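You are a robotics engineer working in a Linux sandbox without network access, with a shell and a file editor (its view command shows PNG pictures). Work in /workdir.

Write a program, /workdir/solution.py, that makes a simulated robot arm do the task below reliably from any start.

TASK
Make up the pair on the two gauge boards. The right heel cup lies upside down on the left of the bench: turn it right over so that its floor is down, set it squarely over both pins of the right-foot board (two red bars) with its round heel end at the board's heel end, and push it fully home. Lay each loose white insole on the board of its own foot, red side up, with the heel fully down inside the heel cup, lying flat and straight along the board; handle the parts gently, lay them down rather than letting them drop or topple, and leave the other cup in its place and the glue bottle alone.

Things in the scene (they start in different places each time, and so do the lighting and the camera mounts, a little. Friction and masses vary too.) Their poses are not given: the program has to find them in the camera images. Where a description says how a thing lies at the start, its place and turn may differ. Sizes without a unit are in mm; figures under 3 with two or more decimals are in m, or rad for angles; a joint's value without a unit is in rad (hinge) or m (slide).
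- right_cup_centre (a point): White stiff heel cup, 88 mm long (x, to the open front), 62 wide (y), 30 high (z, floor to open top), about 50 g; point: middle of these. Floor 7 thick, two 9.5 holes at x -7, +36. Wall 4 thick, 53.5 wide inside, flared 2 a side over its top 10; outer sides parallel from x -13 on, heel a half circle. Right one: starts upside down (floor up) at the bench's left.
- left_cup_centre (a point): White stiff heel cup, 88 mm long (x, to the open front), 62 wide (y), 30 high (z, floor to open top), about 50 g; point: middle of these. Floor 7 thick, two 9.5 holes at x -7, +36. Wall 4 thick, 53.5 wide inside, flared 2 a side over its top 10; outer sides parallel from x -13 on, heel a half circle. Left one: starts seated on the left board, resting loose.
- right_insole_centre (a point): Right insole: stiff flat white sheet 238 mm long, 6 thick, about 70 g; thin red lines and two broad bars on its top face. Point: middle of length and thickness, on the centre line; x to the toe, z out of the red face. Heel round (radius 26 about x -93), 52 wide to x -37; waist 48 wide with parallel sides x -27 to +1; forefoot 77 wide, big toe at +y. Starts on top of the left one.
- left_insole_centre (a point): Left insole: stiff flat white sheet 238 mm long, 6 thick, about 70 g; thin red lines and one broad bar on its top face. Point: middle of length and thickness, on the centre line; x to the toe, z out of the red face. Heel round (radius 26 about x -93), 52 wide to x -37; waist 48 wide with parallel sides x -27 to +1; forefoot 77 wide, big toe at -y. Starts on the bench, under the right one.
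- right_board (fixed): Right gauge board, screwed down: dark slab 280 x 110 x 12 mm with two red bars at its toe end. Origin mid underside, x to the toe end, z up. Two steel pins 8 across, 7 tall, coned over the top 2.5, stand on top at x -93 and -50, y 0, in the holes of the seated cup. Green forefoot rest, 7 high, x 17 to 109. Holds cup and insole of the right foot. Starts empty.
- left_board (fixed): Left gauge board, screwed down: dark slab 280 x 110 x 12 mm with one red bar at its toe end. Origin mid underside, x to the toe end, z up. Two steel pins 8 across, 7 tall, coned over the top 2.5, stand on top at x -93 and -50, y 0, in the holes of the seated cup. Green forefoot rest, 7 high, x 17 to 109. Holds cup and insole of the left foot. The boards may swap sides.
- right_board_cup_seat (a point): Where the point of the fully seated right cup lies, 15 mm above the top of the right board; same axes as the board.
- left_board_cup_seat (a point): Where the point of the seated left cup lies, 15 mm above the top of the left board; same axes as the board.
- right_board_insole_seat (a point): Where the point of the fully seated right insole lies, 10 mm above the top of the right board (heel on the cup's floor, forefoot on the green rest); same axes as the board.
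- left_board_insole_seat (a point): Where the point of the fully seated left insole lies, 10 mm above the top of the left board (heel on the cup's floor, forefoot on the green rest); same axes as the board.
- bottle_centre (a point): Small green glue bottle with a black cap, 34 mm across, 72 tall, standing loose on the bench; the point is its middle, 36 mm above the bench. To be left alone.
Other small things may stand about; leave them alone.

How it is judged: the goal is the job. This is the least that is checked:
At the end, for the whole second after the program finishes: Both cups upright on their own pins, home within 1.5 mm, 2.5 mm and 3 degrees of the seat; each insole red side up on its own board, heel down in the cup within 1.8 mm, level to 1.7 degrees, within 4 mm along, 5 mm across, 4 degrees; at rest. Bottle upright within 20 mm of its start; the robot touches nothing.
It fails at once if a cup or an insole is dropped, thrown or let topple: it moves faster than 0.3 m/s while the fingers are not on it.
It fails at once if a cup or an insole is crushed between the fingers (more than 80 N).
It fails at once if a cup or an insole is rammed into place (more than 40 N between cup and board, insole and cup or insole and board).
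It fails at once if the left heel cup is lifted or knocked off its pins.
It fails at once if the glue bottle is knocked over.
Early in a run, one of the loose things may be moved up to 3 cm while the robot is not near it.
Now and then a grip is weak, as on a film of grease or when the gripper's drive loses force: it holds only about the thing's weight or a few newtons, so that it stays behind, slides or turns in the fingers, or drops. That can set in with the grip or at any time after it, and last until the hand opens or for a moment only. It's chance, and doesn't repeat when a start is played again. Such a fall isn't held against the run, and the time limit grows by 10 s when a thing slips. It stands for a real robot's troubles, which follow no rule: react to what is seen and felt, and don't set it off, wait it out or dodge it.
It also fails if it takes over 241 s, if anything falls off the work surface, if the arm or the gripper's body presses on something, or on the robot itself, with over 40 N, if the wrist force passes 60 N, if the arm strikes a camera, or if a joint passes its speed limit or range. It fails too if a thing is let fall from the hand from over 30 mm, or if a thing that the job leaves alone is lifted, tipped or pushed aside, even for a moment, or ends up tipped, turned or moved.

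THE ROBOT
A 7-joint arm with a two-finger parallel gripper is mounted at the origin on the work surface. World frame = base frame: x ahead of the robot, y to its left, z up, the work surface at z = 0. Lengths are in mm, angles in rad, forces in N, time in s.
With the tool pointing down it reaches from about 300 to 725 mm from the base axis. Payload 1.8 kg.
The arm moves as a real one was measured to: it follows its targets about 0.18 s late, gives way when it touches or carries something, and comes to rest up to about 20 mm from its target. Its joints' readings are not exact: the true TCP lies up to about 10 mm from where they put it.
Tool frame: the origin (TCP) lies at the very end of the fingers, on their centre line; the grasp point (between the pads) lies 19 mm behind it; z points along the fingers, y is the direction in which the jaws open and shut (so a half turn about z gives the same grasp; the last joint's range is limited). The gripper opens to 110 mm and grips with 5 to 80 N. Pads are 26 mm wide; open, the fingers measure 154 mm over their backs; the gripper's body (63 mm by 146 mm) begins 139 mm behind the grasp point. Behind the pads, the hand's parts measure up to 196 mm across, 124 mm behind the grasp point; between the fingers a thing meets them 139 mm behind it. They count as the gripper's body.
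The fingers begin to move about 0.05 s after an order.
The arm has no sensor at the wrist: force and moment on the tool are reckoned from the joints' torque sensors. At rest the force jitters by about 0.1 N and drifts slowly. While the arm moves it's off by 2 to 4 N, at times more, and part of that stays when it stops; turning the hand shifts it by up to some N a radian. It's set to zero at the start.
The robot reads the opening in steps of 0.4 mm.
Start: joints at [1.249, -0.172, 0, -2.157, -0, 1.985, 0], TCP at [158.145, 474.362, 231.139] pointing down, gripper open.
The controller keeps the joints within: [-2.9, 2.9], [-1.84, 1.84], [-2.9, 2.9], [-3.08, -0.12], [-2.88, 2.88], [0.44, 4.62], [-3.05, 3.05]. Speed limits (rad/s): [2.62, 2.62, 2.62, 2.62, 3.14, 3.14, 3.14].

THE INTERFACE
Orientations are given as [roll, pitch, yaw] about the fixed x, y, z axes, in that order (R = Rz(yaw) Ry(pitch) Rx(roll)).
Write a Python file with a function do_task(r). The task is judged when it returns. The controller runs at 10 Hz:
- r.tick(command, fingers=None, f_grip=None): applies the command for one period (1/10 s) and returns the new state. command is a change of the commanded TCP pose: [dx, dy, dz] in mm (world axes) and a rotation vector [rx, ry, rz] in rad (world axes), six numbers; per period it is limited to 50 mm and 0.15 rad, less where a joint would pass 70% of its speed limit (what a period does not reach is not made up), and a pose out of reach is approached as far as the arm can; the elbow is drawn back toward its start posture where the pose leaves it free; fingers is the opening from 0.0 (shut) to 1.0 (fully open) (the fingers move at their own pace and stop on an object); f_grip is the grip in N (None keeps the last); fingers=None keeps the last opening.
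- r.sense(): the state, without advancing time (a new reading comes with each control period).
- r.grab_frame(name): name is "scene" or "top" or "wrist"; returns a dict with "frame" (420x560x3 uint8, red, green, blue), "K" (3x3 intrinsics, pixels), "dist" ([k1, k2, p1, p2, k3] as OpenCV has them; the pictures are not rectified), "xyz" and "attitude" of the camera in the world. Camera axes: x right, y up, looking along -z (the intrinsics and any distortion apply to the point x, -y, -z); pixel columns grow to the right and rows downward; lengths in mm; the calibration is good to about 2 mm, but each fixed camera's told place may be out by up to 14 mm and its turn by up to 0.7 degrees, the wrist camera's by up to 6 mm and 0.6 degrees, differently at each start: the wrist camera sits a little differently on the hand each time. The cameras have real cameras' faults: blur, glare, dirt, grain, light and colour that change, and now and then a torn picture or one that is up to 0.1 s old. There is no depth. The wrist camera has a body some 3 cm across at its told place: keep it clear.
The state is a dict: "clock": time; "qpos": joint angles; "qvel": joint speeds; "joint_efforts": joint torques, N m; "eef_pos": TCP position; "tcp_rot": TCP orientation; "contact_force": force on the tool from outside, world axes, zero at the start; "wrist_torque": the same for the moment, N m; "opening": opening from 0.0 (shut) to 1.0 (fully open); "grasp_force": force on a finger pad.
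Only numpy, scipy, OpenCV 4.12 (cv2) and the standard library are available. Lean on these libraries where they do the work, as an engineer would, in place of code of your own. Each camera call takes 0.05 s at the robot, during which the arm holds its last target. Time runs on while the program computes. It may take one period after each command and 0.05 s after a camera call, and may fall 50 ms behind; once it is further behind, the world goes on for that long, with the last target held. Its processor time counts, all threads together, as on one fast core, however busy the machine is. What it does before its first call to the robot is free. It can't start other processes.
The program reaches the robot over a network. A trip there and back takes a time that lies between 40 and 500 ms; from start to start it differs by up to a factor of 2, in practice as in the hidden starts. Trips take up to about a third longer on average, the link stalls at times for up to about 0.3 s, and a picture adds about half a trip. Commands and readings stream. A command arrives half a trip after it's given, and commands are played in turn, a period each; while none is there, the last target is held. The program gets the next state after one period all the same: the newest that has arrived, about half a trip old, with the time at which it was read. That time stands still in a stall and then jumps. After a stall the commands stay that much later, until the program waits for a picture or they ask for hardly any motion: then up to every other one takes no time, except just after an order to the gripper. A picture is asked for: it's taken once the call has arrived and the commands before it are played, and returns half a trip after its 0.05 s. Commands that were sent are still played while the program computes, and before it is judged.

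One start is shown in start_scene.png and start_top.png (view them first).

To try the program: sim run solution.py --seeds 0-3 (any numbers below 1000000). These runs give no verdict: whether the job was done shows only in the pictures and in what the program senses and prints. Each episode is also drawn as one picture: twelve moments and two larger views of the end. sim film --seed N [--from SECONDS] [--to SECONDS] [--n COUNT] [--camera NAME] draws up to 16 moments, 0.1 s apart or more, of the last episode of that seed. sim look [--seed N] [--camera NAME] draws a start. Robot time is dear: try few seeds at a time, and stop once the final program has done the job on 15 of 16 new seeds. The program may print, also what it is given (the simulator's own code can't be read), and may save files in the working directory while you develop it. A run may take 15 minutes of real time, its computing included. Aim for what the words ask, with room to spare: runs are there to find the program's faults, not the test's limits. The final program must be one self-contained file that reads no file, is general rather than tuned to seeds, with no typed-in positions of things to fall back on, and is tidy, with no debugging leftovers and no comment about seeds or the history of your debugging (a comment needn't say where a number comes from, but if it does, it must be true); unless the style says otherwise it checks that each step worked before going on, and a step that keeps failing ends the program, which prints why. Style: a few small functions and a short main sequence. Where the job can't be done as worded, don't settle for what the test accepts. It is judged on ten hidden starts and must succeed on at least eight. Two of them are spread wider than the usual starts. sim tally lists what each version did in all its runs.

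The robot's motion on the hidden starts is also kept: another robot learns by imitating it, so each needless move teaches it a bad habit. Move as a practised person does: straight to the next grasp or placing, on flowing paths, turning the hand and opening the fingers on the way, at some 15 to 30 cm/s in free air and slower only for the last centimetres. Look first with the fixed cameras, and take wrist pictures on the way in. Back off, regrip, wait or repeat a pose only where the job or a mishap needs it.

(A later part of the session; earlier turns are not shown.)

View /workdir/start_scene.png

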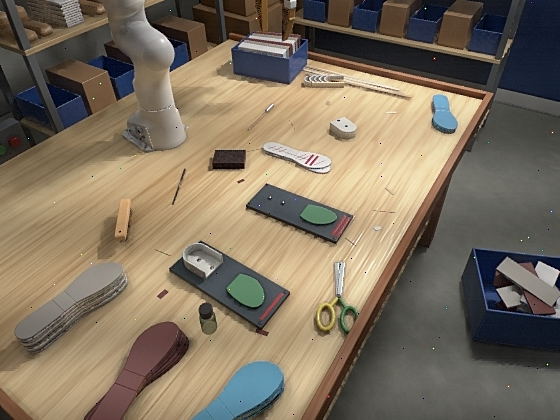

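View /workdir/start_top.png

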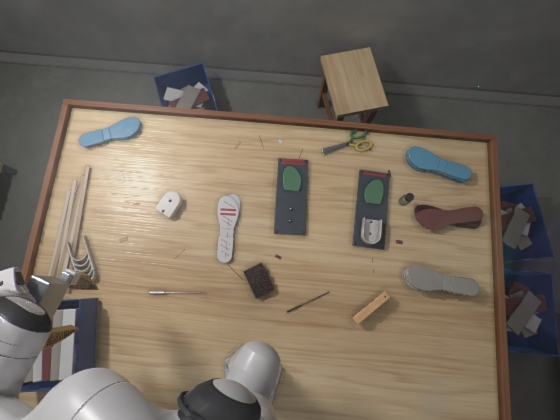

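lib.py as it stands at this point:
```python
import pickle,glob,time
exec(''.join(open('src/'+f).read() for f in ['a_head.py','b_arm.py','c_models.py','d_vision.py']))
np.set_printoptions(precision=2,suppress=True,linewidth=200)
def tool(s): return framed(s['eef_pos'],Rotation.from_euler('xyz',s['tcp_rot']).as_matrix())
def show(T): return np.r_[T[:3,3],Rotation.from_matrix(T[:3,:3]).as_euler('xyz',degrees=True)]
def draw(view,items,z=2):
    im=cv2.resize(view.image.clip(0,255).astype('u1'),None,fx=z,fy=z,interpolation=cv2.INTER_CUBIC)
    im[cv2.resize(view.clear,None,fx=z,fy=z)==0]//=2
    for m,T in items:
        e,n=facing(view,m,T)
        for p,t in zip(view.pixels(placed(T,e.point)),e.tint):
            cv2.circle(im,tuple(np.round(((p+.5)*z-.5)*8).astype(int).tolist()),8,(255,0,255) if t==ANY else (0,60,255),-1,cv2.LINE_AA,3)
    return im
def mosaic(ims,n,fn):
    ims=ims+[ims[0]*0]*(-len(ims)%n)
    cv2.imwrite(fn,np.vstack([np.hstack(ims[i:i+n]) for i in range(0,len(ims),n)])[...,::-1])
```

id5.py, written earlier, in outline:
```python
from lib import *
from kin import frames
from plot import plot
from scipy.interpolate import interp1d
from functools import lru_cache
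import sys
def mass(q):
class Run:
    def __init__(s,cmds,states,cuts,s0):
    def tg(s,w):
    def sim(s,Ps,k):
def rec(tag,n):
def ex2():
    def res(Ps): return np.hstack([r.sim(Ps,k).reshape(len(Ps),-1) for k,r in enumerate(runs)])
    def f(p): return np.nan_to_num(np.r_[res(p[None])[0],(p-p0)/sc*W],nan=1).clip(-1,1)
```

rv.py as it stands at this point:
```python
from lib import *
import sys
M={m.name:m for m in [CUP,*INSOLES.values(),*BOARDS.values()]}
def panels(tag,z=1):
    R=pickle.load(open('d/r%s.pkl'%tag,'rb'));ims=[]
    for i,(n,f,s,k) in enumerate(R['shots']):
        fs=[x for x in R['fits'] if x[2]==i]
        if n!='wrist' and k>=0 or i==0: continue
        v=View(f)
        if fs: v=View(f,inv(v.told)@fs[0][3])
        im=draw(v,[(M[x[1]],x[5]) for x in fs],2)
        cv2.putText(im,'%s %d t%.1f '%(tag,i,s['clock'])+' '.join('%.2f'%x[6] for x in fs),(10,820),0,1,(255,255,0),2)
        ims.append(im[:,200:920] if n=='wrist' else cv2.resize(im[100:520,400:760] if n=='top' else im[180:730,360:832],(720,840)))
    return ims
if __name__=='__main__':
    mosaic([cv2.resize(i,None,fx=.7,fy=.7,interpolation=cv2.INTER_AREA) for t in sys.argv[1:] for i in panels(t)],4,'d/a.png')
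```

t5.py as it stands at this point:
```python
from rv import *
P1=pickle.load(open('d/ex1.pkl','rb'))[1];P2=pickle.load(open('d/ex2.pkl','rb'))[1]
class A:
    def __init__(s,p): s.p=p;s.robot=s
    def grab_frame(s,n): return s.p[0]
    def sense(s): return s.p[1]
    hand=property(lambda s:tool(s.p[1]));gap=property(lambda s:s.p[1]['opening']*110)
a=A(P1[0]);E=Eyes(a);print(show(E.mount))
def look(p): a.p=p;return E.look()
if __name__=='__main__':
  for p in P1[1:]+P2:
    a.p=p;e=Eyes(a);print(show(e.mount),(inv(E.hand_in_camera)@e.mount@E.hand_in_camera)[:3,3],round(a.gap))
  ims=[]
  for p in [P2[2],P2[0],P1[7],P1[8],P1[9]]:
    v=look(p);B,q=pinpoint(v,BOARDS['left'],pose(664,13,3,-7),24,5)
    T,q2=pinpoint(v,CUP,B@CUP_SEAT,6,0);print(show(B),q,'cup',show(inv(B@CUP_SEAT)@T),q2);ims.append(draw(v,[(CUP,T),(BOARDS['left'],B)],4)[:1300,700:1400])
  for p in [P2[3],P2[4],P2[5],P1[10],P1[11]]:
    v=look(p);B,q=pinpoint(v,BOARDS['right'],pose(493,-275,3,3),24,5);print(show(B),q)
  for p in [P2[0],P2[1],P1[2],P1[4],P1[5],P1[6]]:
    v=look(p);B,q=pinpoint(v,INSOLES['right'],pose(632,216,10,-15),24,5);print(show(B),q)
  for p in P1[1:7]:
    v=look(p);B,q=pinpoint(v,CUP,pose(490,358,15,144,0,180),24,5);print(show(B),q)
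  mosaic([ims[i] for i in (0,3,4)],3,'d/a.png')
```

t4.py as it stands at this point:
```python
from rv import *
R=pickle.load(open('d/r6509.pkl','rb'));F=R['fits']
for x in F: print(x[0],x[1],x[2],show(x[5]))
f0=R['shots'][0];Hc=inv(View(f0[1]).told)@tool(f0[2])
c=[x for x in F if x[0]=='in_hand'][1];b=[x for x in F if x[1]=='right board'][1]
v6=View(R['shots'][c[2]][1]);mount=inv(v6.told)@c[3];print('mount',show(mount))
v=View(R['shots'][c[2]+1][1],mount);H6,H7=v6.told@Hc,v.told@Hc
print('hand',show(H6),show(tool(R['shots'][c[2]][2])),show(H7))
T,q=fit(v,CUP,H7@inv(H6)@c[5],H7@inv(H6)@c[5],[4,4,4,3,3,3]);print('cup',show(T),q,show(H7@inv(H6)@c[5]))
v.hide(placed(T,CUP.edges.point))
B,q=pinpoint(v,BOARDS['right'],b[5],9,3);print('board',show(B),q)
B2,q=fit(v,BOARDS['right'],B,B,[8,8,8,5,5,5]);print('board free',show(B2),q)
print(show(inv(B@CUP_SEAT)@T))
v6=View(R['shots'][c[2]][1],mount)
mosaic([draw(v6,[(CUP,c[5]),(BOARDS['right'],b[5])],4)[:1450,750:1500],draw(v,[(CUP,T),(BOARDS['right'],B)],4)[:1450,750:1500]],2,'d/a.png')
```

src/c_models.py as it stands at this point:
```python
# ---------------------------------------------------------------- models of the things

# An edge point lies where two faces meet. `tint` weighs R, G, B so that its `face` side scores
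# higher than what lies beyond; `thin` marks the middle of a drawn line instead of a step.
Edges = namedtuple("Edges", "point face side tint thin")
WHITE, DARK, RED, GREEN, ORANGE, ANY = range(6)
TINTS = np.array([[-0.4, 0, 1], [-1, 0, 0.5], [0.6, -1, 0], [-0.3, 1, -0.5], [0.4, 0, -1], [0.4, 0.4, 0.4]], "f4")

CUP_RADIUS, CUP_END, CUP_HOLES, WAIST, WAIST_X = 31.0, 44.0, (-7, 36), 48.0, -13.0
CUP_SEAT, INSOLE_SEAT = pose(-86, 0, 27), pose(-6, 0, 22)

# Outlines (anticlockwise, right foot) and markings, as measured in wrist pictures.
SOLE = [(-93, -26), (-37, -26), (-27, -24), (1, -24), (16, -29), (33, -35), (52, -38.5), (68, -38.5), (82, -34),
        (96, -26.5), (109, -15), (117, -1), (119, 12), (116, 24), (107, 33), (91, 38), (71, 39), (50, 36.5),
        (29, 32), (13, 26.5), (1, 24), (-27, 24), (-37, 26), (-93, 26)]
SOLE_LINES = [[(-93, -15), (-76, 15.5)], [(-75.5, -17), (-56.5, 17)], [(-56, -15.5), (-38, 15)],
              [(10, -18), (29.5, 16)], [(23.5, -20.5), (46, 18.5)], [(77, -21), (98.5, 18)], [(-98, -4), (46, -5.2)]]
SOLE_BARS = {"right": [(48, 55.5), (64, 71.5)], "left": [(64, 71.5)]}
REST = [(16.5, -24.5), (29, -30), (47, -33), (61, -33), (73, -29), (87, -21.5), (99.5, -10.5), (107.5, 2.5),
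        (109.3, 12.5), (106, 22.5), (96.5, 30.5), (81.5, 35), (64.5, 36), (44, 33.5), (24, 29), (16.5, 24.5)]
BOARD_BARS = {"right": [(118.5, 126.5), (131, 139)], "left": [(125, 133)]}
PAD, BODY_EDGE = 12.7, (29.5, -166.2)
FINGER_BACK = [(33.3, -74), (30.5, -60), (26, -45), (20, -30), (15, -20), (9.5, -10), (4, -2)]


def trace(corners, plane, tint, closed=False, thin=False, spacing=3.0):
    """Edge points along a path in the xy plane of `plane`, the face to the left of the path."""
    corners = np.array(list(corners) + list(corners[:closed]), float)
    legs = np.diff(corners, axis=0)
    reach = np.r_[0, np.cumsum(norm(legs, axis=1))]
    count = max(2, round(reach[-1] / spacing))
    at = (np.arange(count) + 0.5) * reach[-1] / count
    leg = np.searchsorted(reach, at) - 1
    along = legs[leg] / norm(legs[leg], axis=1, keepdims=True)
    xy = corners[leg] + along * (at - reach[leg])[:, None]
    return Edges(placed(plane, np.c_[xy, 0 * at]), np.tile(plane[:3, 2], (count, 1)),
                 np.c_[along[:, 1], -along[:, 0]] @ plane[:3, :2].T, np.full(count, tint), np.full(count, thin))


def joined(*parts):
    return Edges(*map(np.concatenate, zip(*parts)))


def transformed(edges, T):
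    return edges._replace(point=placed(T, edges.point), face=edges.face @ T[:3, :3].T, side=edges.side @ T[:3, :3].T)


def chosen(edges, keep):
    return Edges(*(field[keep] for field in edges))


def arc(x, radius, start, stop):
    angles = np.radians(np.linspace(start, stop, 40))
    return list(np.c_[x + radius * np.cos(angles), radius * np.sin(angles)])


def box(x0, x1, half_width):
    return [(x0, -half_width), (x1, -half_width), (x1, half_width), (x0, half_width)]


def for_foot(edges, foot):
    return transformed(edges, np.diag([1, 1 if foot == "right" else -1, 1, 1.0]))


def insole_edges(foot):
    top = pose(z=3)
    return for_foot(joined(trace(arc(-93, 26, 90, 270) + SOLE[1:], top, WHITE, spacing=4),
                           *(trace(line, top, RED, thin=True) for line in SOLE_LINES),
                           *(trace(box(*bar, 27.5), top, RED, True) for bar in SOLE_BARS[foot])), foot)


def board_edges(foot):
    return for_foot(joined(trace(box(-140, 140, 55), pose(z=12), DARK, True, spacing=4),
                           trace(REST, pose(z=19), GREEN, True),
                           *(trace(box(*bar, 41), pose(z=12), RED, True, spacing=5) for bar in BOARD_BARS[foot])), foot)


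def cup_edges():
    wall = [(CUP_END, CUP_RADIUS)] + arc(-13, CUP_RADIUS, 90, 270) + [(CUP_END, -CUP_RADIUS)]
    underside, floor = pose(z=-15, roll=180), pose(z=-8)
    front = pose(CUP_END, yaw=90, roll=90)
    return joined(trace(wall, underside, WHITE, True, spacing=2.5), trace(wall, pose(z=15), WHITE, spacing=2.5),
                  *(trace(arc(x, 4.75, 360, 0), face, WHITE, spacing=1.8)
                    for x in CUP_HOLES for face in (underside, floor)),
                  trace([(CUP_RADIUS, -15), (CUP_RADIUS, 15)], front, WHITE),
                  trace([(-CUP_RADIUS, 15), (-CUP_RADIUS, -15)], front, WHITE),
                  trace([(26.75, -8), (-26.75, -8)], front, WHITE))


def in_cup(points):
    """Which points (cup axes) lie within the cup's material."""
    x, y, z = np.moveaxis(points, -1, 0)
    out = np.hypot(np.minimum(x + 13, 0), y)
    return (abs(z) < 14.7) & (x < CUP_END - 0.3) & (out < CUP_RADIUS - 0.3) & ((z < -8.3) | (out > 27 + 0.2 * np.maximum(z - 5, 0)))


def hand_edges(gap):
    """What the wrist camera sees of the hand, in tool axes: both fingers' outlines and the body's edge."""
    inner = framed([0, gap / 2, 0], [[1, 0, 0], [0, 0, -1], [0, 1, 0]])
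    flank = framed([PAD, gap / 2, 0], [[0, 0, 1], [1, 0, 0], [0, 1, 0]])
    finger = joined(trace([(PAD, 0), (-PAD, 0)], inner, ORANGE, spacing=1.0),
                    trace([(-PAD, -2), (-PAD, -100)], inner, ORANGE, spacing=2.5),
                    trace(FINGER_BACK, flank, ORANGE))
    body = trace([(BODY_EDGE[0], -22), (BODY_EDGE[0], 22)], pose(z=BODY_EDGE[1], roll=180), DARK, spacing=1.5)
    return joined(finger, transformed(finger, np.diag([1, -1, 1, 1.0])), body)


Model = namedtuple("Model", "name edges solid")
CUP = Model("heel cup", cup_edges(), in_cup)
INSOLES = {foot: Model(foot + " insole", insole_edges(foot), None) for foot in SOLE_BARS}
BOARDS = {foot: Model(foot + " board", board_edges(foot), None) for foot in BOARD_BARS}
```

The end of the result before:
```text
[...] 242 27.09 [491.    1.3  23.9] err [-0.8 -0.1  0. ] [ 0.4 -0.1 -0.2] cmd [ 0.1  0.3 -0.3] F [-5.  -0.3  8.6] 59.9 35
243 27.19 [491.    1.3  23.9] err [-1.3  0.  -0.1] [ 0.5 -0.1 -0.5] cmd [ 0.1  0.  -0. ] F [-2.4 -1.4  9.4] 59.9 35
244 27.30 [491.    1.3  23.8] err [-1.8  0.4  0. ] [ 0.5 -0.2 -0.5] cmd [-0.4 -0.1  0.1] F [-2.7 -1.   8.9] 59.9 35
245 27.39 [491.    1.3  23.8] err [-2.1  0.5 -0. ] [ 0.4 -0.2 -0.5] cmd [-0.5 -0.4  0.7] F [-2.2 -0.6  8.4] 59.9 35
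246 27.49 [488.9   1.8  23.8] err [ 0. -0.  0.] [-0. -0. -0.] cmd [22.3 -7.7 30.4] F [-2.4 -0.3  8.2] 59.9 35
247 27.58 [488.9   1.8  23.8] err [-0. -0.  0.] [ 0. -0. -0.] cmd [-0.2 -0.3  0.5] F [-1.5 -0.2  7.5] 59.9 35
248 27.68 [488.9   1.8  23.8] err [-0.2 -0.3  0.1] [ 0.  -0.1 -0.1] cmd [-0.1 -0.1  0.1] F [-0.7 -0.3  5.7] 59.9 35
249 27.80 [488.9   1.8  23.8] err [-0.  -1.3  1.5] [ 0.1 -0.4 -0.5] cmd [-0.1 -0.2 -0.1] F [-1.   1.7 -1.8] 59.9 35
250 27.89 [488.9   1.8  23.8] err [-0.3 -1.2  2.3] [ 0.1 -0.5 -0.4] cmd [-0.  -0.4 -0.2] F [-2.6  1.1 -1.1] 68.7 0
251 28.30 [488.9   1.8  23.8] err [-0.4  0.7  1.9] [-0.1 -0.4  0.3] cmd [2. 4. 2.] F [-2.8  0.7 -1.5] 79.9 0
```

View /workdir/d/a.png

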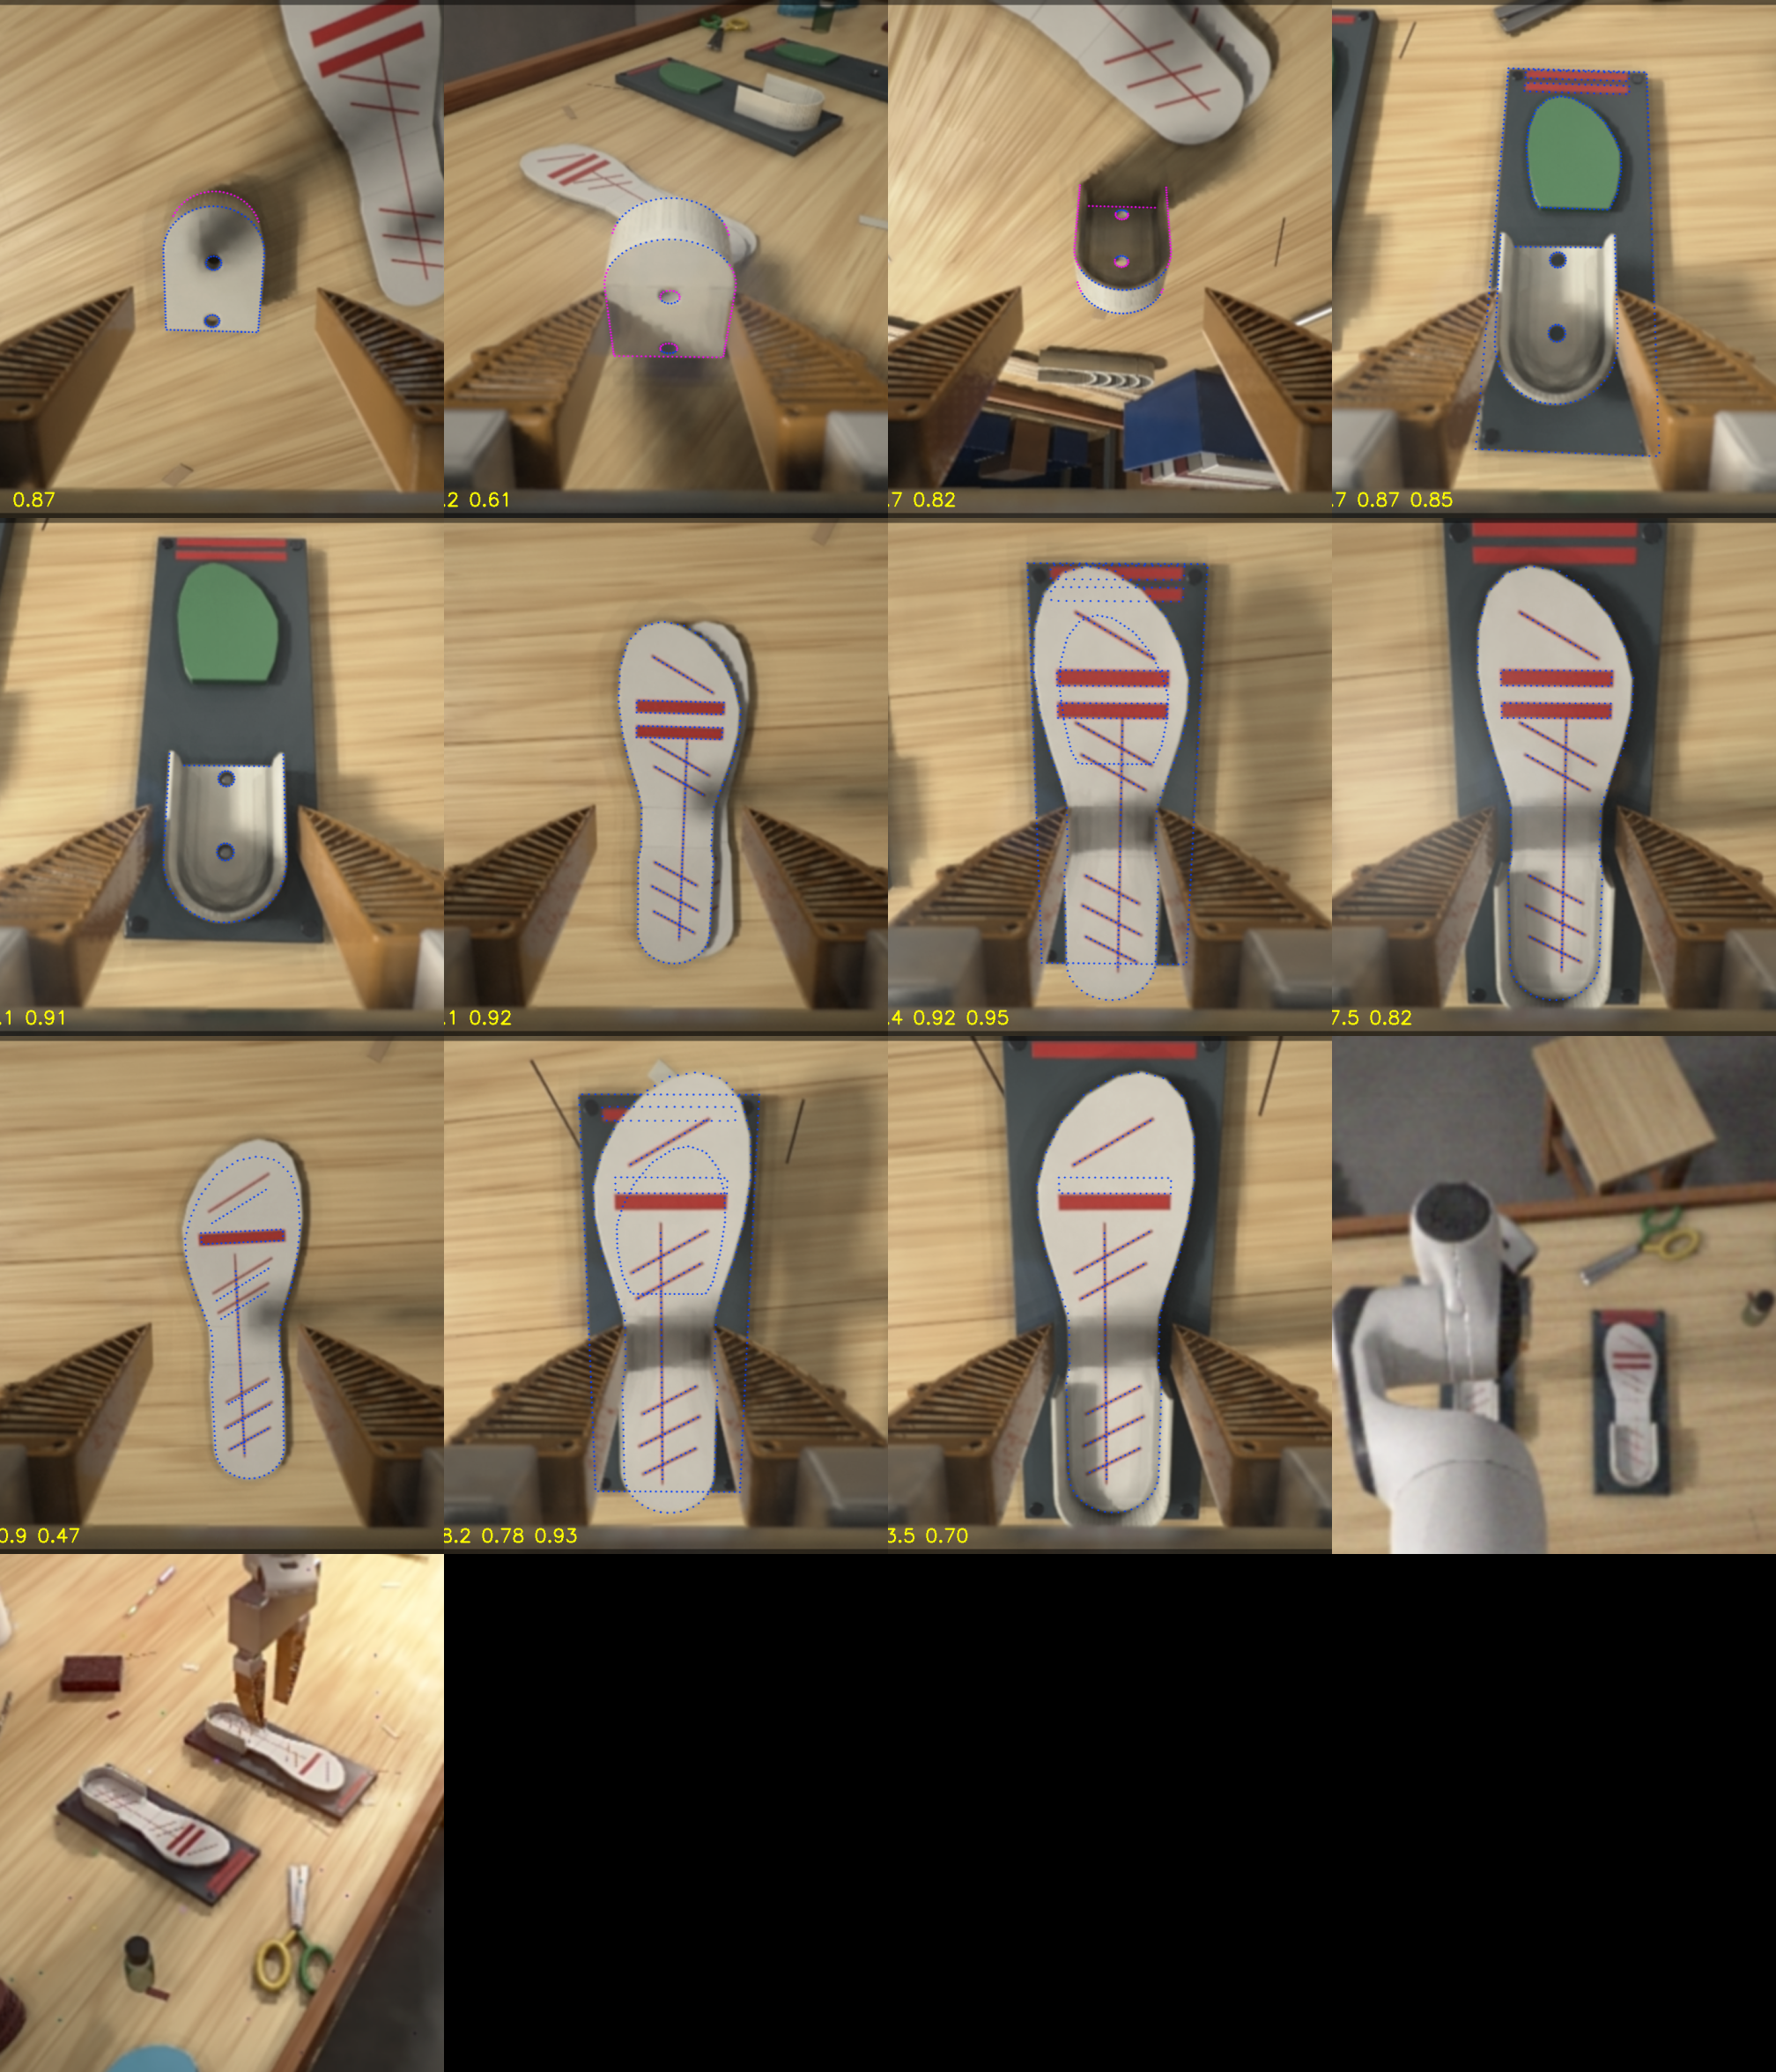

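```bash
cd /workdir; sed -i 's/"left": \[(64, 71.5)\]/"left": [(56, 63.5)]/' src/c_models.py
cat > id6.py <<'E'
from lib import *
from id5 import mass
import sys,lib
from scipy.interpolate import interp1d
np.set_printoptions(precision=3)
dt=.025
def windows(tag,k,stop=None):
    R=pickle.load(open('d/r%s.pkl'%tag,'rb'));s0=R['shots'][0][2];T=tool(s0);C=[];tk=R['ticks'][:stop]
    for c,G,s,f in tk: T=shifted(T,c);C.append(T)
    S=[x[2] for x in tk];pics=sorted({x[3] for x in R['shots'] if 0<=x[3]<len(tk)});gf=np.array([s['grasp_force'] for s in S]);Fz=np.array([s['contact_force'][2] for s in S])
    starts=sorted(pics+[i+1 for i in range(1,len(S)) if gf[i]>25 and gf[i-1]<=25]);W=[]
    for a,b in zip(starts,starts[1:]+[len(S)]):
        for i in range(a+1,b):
            if (Fz[i]-np.median(Fz[max(a,i-8):i])>2.5 and S[i]['eef_pos'][2]<40 and tk[i][1][2,3]<=tk[i-1][1][2,3]) or (gf[i]>3 and gf[a]<3): b=i-2;break
        if b-a<12 or Fz[a]>5: continue
        t=np.array([s['clock'] for s in S[a:b]]);q=np.array([s['qpos'] for s in S[a:b]]);tc=np.arange(b-a)*.1;tc=tc+np.median(t-tc)
        if np.percentile(abs(t-tc),80)>.04: continue
        Cp=C[a-1] if a else tool(s0);x=q[0];Q=[]
        for T in [Cp]+C[a:b]: x=joints_toward(x,T,s0['qpos']);Q.append(x)
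        W.append(dict(k=k,t=t,q=q,tc=tc,Q=np.array(Q),load=float(gf[a]>3),g=np.array([s['joint_efforts'] for s in S[a:b]]),a=a))
    return W
def prep(W):
    n=max(int((w['t'][-1]-w['t'][0])/dt)+3 for w in W)
    for w in W:
        w['ts']=w['t'][0]+dt*np.arange(n);f=lambda y:interp1d(w['t']+np.arange(len(y))*1e-6,y,axis=0,bounds_error=False,fill_value=(y[0],y[-1]))(w['ts'])
        w['Jf']=f(np.array([kinematics(x,120)[1] for x in w['q']]));w['M']=f(np.array([mass(x) for x in w['q']]));w['gi']=f(w['g']);w['J']=np.array([kinematics(x)[1] for x in w['q']])
        w['Jl']=f(np.array([kinematics(x,220)[1][2] for x in w['q']]));w['Jt']=f(w['J'][:,2])
    return n
def res(p):
    st=lambda k:np.array([w[k] for w in W])
    U=np.array([[np.interp(w['ts']-p['d'][w['k']],np.r_[w['tc'][0]-.1,w['tc']],w['Q'][:,j]) for j in range(7)] for w in W]).transpose(2,0,1)
    J=JF;Jt=J.swapaxes(-1,-2);K=Jt@(np.repeat(p['kx'],3)[:,None]*J)+np.diag(p['kq']);M=MM+np.diag(abs(p['arm']))
    A=Jt@(np.repeat(p['dx'],3)[:,None]*J)+np.diag(p['dq'])+M/dt+K*dt*.5
    b=p['sag']+p['m'][0]*JL+p['m'][1]*GI+.6*LOAD[:,None]*JT+p['ms'][KS][:,None]*JL;F=p['f']+p['fl']*abs(GI)
    x=np.array([w['q'][0] for w in W]);v=0*x;o=[x]
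    for i in range(n-1):
        r=(K[i]@(U[i]-x)[...,None]+M[i]@v[...,None]/dt)[...,0]-b[i];a=A[i]
        for it in range(6):
            for j in range(7):
                v[:,j]=0;z=r[:,j]-(a[:,j]*v).sum(1);v[:,j]=np.sign(z)*np.maximum(0,abs(z)-F[i,:,j])/a[:,j,j]
        x=x+v*dt;o.append(x)
    o=np.array(o);out=[]
    for k,w in enumerate(W):
        e=interp1d(w['ts'],o[:,k],axis=0)(w['t'])-w['q'];c=(w['J']@e[...,None])[...,0]*[1e3,1e3,1e3,200,200,200]
        sp=norm(np.gradient(w['q'],axis=0),axis=1)*10
        out.append(np.c_[c,e*100]/(1+sp[:,None]/.25))
    return np.vstack(out)
tags=sys.argv[1:];W=sum([windows(t.split(':')[0],k,int(t.split(':')[1]) if ':' in t else None) for k,t in enumerate(tags)],[]);n=prep(W);print(len(W),n)
JF,MM,GI,JL,JT=[np.array([w[k] for w in W]).swapaxes(0,1) for k in ('Jf','M','gi','Jl','Jt')];LOAD=np.array([w['load'] for w in W]);KS=np.array([w['k'] for w in W])
P0=dict(kx=([330,15],[100,3]),kq=(np.diag(JOINT_SPRING),[3]*7),dx=([28,2.1],[10,1]),dq=(np.diag(JOINT_DAMPER),[1]*7),arm=([.1,.3,.2,.1,.05,.05,.07],[.1]*7),f=([.78,1.05,.82,.72,.77,.74,.47],[.3]*7),fl=([0]*7,[.01]*7),sag=([-.1,-.63,-.05,.2,.17,-.07,.07],[.3]*7),m=([0,0],[1,.01]),ms=([0]*len(tags),[.5]*len(tags)),d=([.2]*len(tags),[.05]*len(tags)))
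p0=np.concatenate([v[0] for v in P0.values()]).astype(float);sc=np.concatenate([v[1] for v in P0.values()])
un=lambda x:dict(zip(P0,np.split(p0+x*sc,np.cumsum([len(v[0]) for v in P0.values()])[:-1])))
f=lambda x:np.r_[np.nan_to_num(res(un(x)),nan=99).clip(-99,99).ravel(),x*1.5]
from multiprocessing import Pool
with Pool(4) as PP:
    def ff(x):return f(x)
def g(x): return f(x)
with Pool(4) as PP:
    def jj(x): o=np.array(PP.map(g,np.vstack([x,x+np.eye(len(x))*.08])));return (o[1:]-o[0]).T/.08
    print(np.median(abs(res(un(0*p0))),0));s=least_squares(f,0*p0,jj,loss='soft_l1',f_scale=.5,max_nfev=25)
p=un(s.x);[print(k,v) for k,v in p.items()];print(np.median(abs(res(p)),0));pickle.dump(p,open('d/par3.pkl','wb'))
E
time OMP_NUM_THREADS=1 python3 id6.py 6509:440 5109:470 2>&1 | tail -16
cat > t6.py <<'E'
from rv import *
R=pickle.load(open('d/r6509.pkl','rb'));F=R['fits'];ims=[]
def view(x):
    v=View(R['shots'][x[2]][1]);v=View(R['shots'][x[2]][1],inv(v.told)@x[3]);v.clear=x[4].copy();return v
x=[x for x in F if x[0]=='pinpoint' and x[1]=='heel cup'][1];v=view(x);ims.append(draw(v,[(CUP,x[5])],5)[600:1400,1000:1800])
for sz in (0,3,6):
    T,q=fit(v,CUP,raised(x[7][0],sz),x[7][0],[4,4,4,.7,.7,1],reaches=(8,5,3,2));print(show(T),q)
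T,q=pinpoint(v,CUP,x[7][0],24,1);print(show(x[7][0]),show(T),q)
x=[x for x in F if x[0]=='check_fit'][0];v=view(x);b=[x for x in F if x[1]=='right board'][1]
v.hide(placed(x[5],CUP.edges.point));B,q=pinpoint(v,BOARDS['right'],b[5],6,3);print(show(b[5]),show(B),q,show(inv(B@CUP_SEAT)@x[5]))
ims.append(draw(view(x),[(CUP,x[5]),(BOARDS['right'],B)],5)[850:1650,1000:1800]);ims.append(draw(view(x),[(CUP,x[5]),(BOARDS['right'],B)],5)[50:850,1000:1800])
mosaic(ims,3,'d/a.png')
E
python3 t6.py
```

View /workdir/d/a.png

```text
22 158
[0.353 0.362 0.616 0.325 0.325 0.189 0.599 0.216 0.635 0.094 0.329 0.189 0.361]
kx [363.708  18.108]
kq [43.783 30.564 48.581 25.251 23.178 26.282  8.324]
dx [32.371  2.508]
dq [8.179 6.49  6.462 6.084 2.576 2.554 0.849]
arm [0.09  0.124 0.207 0.202 0.012 0.137 0.025]
f [0.411 1.414 0.52  0.821 0.483 0.861 0.469]
fl [-0.     0.002 -0.054  0.001 -0.026 -0.002  0.001]
sag [ 0.189  0.09  -0.415 -0.58   0.091 -0.204  0.087]
m [2.194 0.004]
ms [ 0.823 -0.079]
d [0.177 0.214]
[0.24  0.421 0.473 0.267 0.211 0.177 0.39  0.102 0.406 0.103 0.299 0.126 0.336]
[ 485.11  330.93   44.31 -172.77   89.82  131.47] 0.2645823509090565
[ 484.18  331.89   48.82 -143.81   89.94  160.53] 0.2383031023836463
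[ 483.5   332.68   50.74  -83.94   89.98 -139.54] 0.13095742164211055
[484.12 333.11  50.63  55.6   90.     0.  ] [ 478.85  327.59   38.62 -155.94   89.55  148.36] 0.5641264705094582
[567.75  -1.25   4.02   0.87  -0.92  -2.15] [567.99  -2.65   3.31   0.91  -1.27  -2.26] 0.8264269653466656 [-2.16  0.39  4.01 -0.52  0.1  -0.69]

real	0m23.809s
user	1m10.551s
sys	0m1.924s
<sys>:0: UserWarning: Gimbal lock detected. Setting third angle to zero since it is not possible to uniquely determine all angles.
```

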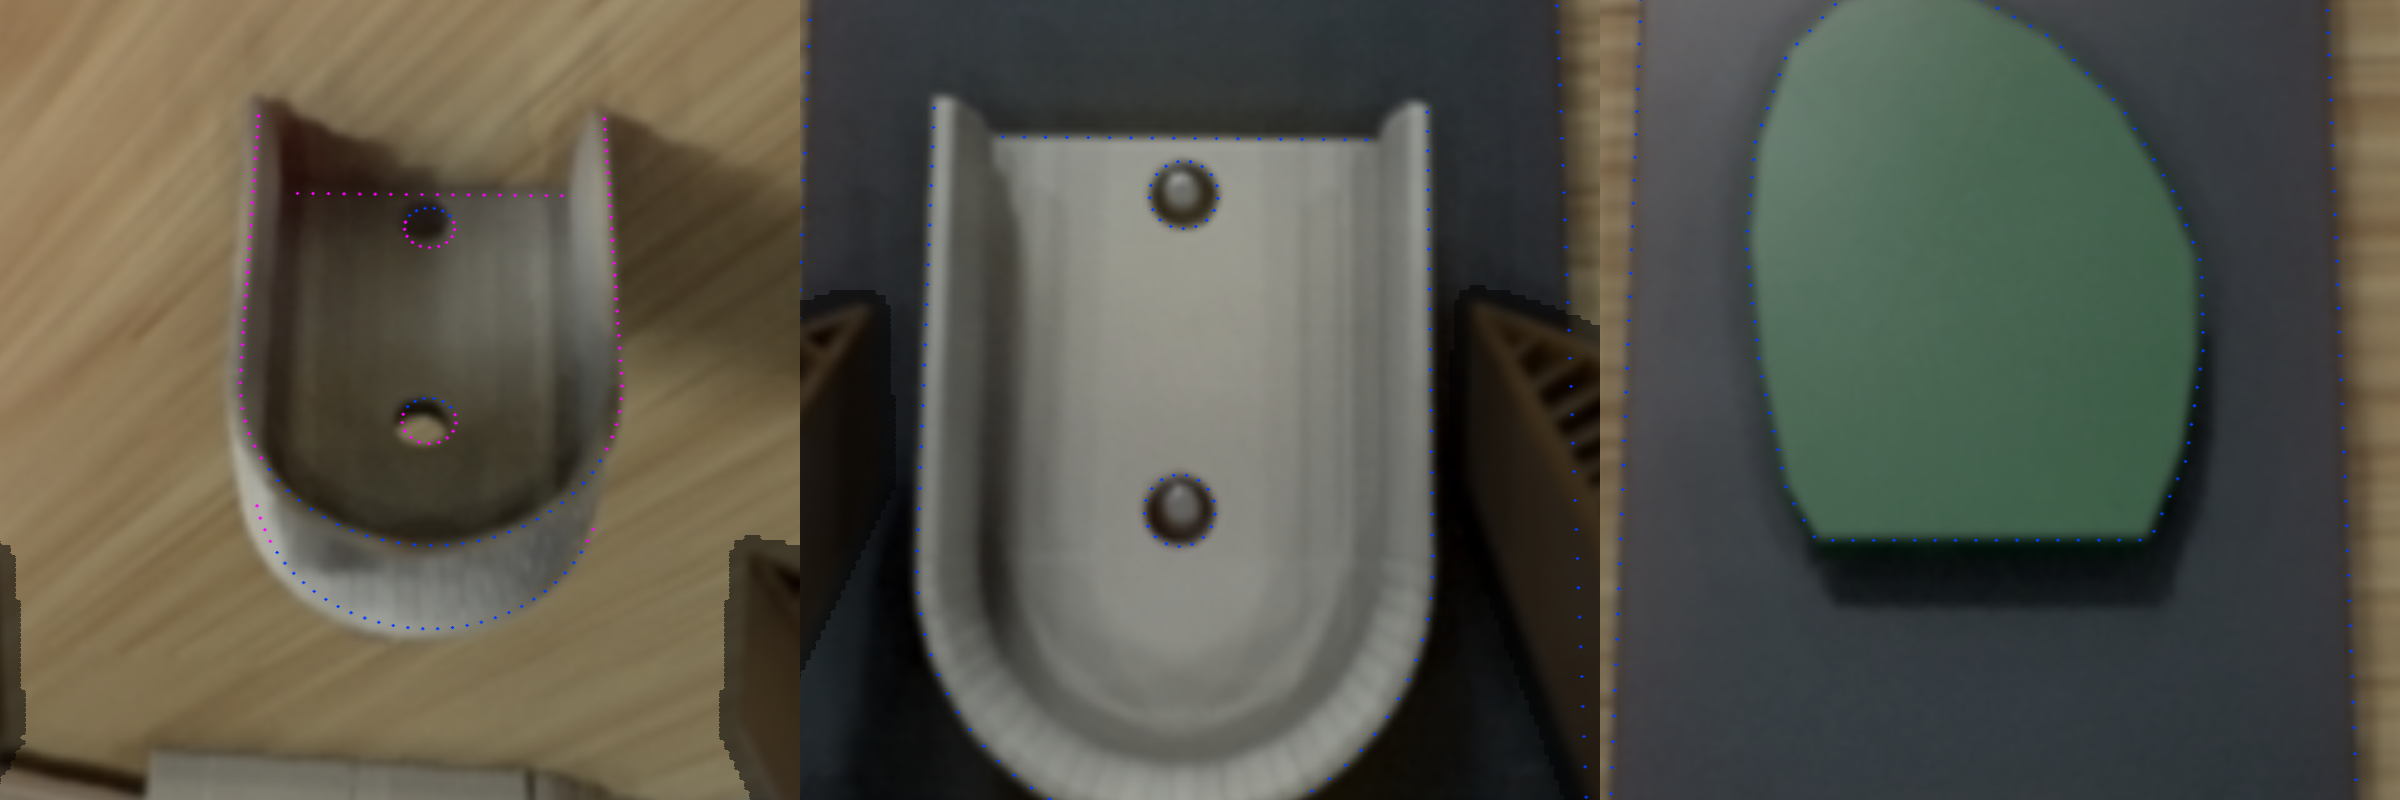

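```bash
cd /workdir; cat > t7.py <<'E'
from rv import *
import t5,lib
P1,P2=t5.P1,t5.P2
def view(R,x):
    v=View(R['shots'][x[2]][1]);v=View(R['shots'][x[2]][1],inv(v.told)@x[3]);v.clear=x[4].copy();return v
obs=[]
for p in [P2[3],P2[4],P2[5],P1[10],P1[11]]:
    v=t5.look(p);obs.append((v,pinpoint(v,BOARDS['right'],pose(493,-275,3,3),24,5)[0]))
for tag in ('6509','5109'):
    R=pickle.load(open('d/r%s.pkl'%tag,'rb'));F=R['fits']
    b=[x for x in F if x[1]=='right board'][1];obs.append((view(R,b),b[5]))
    x=[x for x in F if x[0]=='check_fit'][0];v=view(R,x);v.hide(placed(x[5],CUP.edges.point));obs.append((v,b[5]))
out=Model('o',chosen(BOARDS['right'].edges,BOARDS['right'].edges.tint==DARK),None)
out=Model('o',trace(box(-140,140,55),pose(z=12),DARK,True,spacing=2),None)
ims=[]
for v,T in obs:
    T,q=fit(v,BOARDS['right'],T,T,[8,8,8,3,3,3]);e,n=facing(v,BOARDS['right'],T);uv=view_uv=v.pixels(placed(T,e.point));ok=sample(v.clear,uv[None],0)[0]>0
    o,p,b=find_edges(v,e,uv,n,3);o=np.where(ok&(p>.4),o,np.nan);x,y=e.point[:,:2].T;m=lambda k:np.nanmedian(o[k]) if np.isfinite(o[k]).any() else np.nan
    D,G,Rd=e.tint==DARK,e.tint==GREEN,e.tint==RED
    print(show(T),np.array([m(D&(y>54.9)&(x<0)),m(D&(y>54.9)&(x>0)),m(D&(y<-54.9)&(x<0)),m(D&(y<-54.9)&(x>0)),m(D&(x<-139.9)),m(D&(x>139.9))]),np.array([m(G&(x<17)),m(G&(y>28)),m(G&(y<-26)),m(G&(x>100))]),np.array([m(Rd&(abs(x-k)<.1)) for k in (118.5,126.5,131,139)]))
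    xs,ys=np.meshgrid(np.arange(-150,150,1/6),np.arange(62,-62,-1/6));im=sample(v.image,v.pixels(placed(T,np.stack([xs,ys,0*xs+12],-1))),cv2.INTER_CUBIC)
    im=(im/np.percentile(im,90)*255).clip(0,255).astype('u1')
    for X in (-140,-93,-50,140,-133,133): cv2.line(im,(int((X+150)*6),0),(int((X+150)*6),999),(0,255,255))
    for Y in (-55,0,55): cv2.line(im,(0,int((62-Y)*6)),(1999,int((62-Y)*6)),(0,255,255))
    ims.append(im)
mosaic([ims[i] for i in (1,2,6)],1,'d/a.png')
E
python3 t7.py 2>&1 | tail -9
```

View /workdir/d/a.png

```text
[ 492.45 -284.55    2.61   -1.85   -0.33    1.77] [-0.1  -0.11 -0.23  0.14  0.05  0.82] [ 0.06  0.17 -0.81  0.18] [-0.28 -0.27  0.03 -0.86]
[ 492.63 -282.98    2.23   -2.41   -0.44    1.8 ] [-0.13 -0.11 -0.09 -0.04  0.41  0.67] [ 0.35  0.1  -0.52  0.3 ] [-0.32 -0.35  0.13 -1.4 ]
[ 490.41 -284.78    3.25   -0.45   -0.64    1.87] [-0.25 -0.31 -0.22 -0.28  0.03   nan] [-0.94  0.1  -1.39  0.7 ] [-0.21 -0.45 -0.     nan]
[ 491.97 -285.28    4.44   -1.6    -0.3     1.69] [-0.22 -0.03 -0.05  0.15  0.06   nan] [-0.    0.05 -0.34  0.15] [-0.2  -0.31  0.01   nan]
[ 492.17 -284.19    4.55   -1.57   -0.54    1.82] [-0.23 -0.14 -0.06  0.06  0.38   nan] [ 0.04  0.03 -0.16   nan] [nan nan nan nan]
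[567.73  -1.24   3.87   1.45  -1.07  -2.13] [0.31 0.36 0.28 0.37 1.34 0.21] [-0.28 -0.46 -1.05  0.12] [-0.13 -0.54  0.12  0.36]
[568.05  -2.65   3.19   0.81  -1.34  -2.26] [0.47 0.45 0.5  0.44 3.02  nan] [-0.35 -0.54 -1.11 -0.33] [nan nan nan nan]
[ 563.94 -231.62    2.96    0.35   -0.52   -7.26] [ 0.03 -0.39 -0.57  0.01  0.45  0.3 ] [-0.69 -0.3  -1.31  0.17] [-0.22 -0.47 -0.39  0.18]
[ 563.04 -231.93    1.31   -0.     -0.92   -7.5 ] [ 0.14  0.    0.11 -0.11  0.21  0.15] [-1.71 -0.25 -1.49  0.86] [-0.49 -0.37 -0.47 -0.  ]
```

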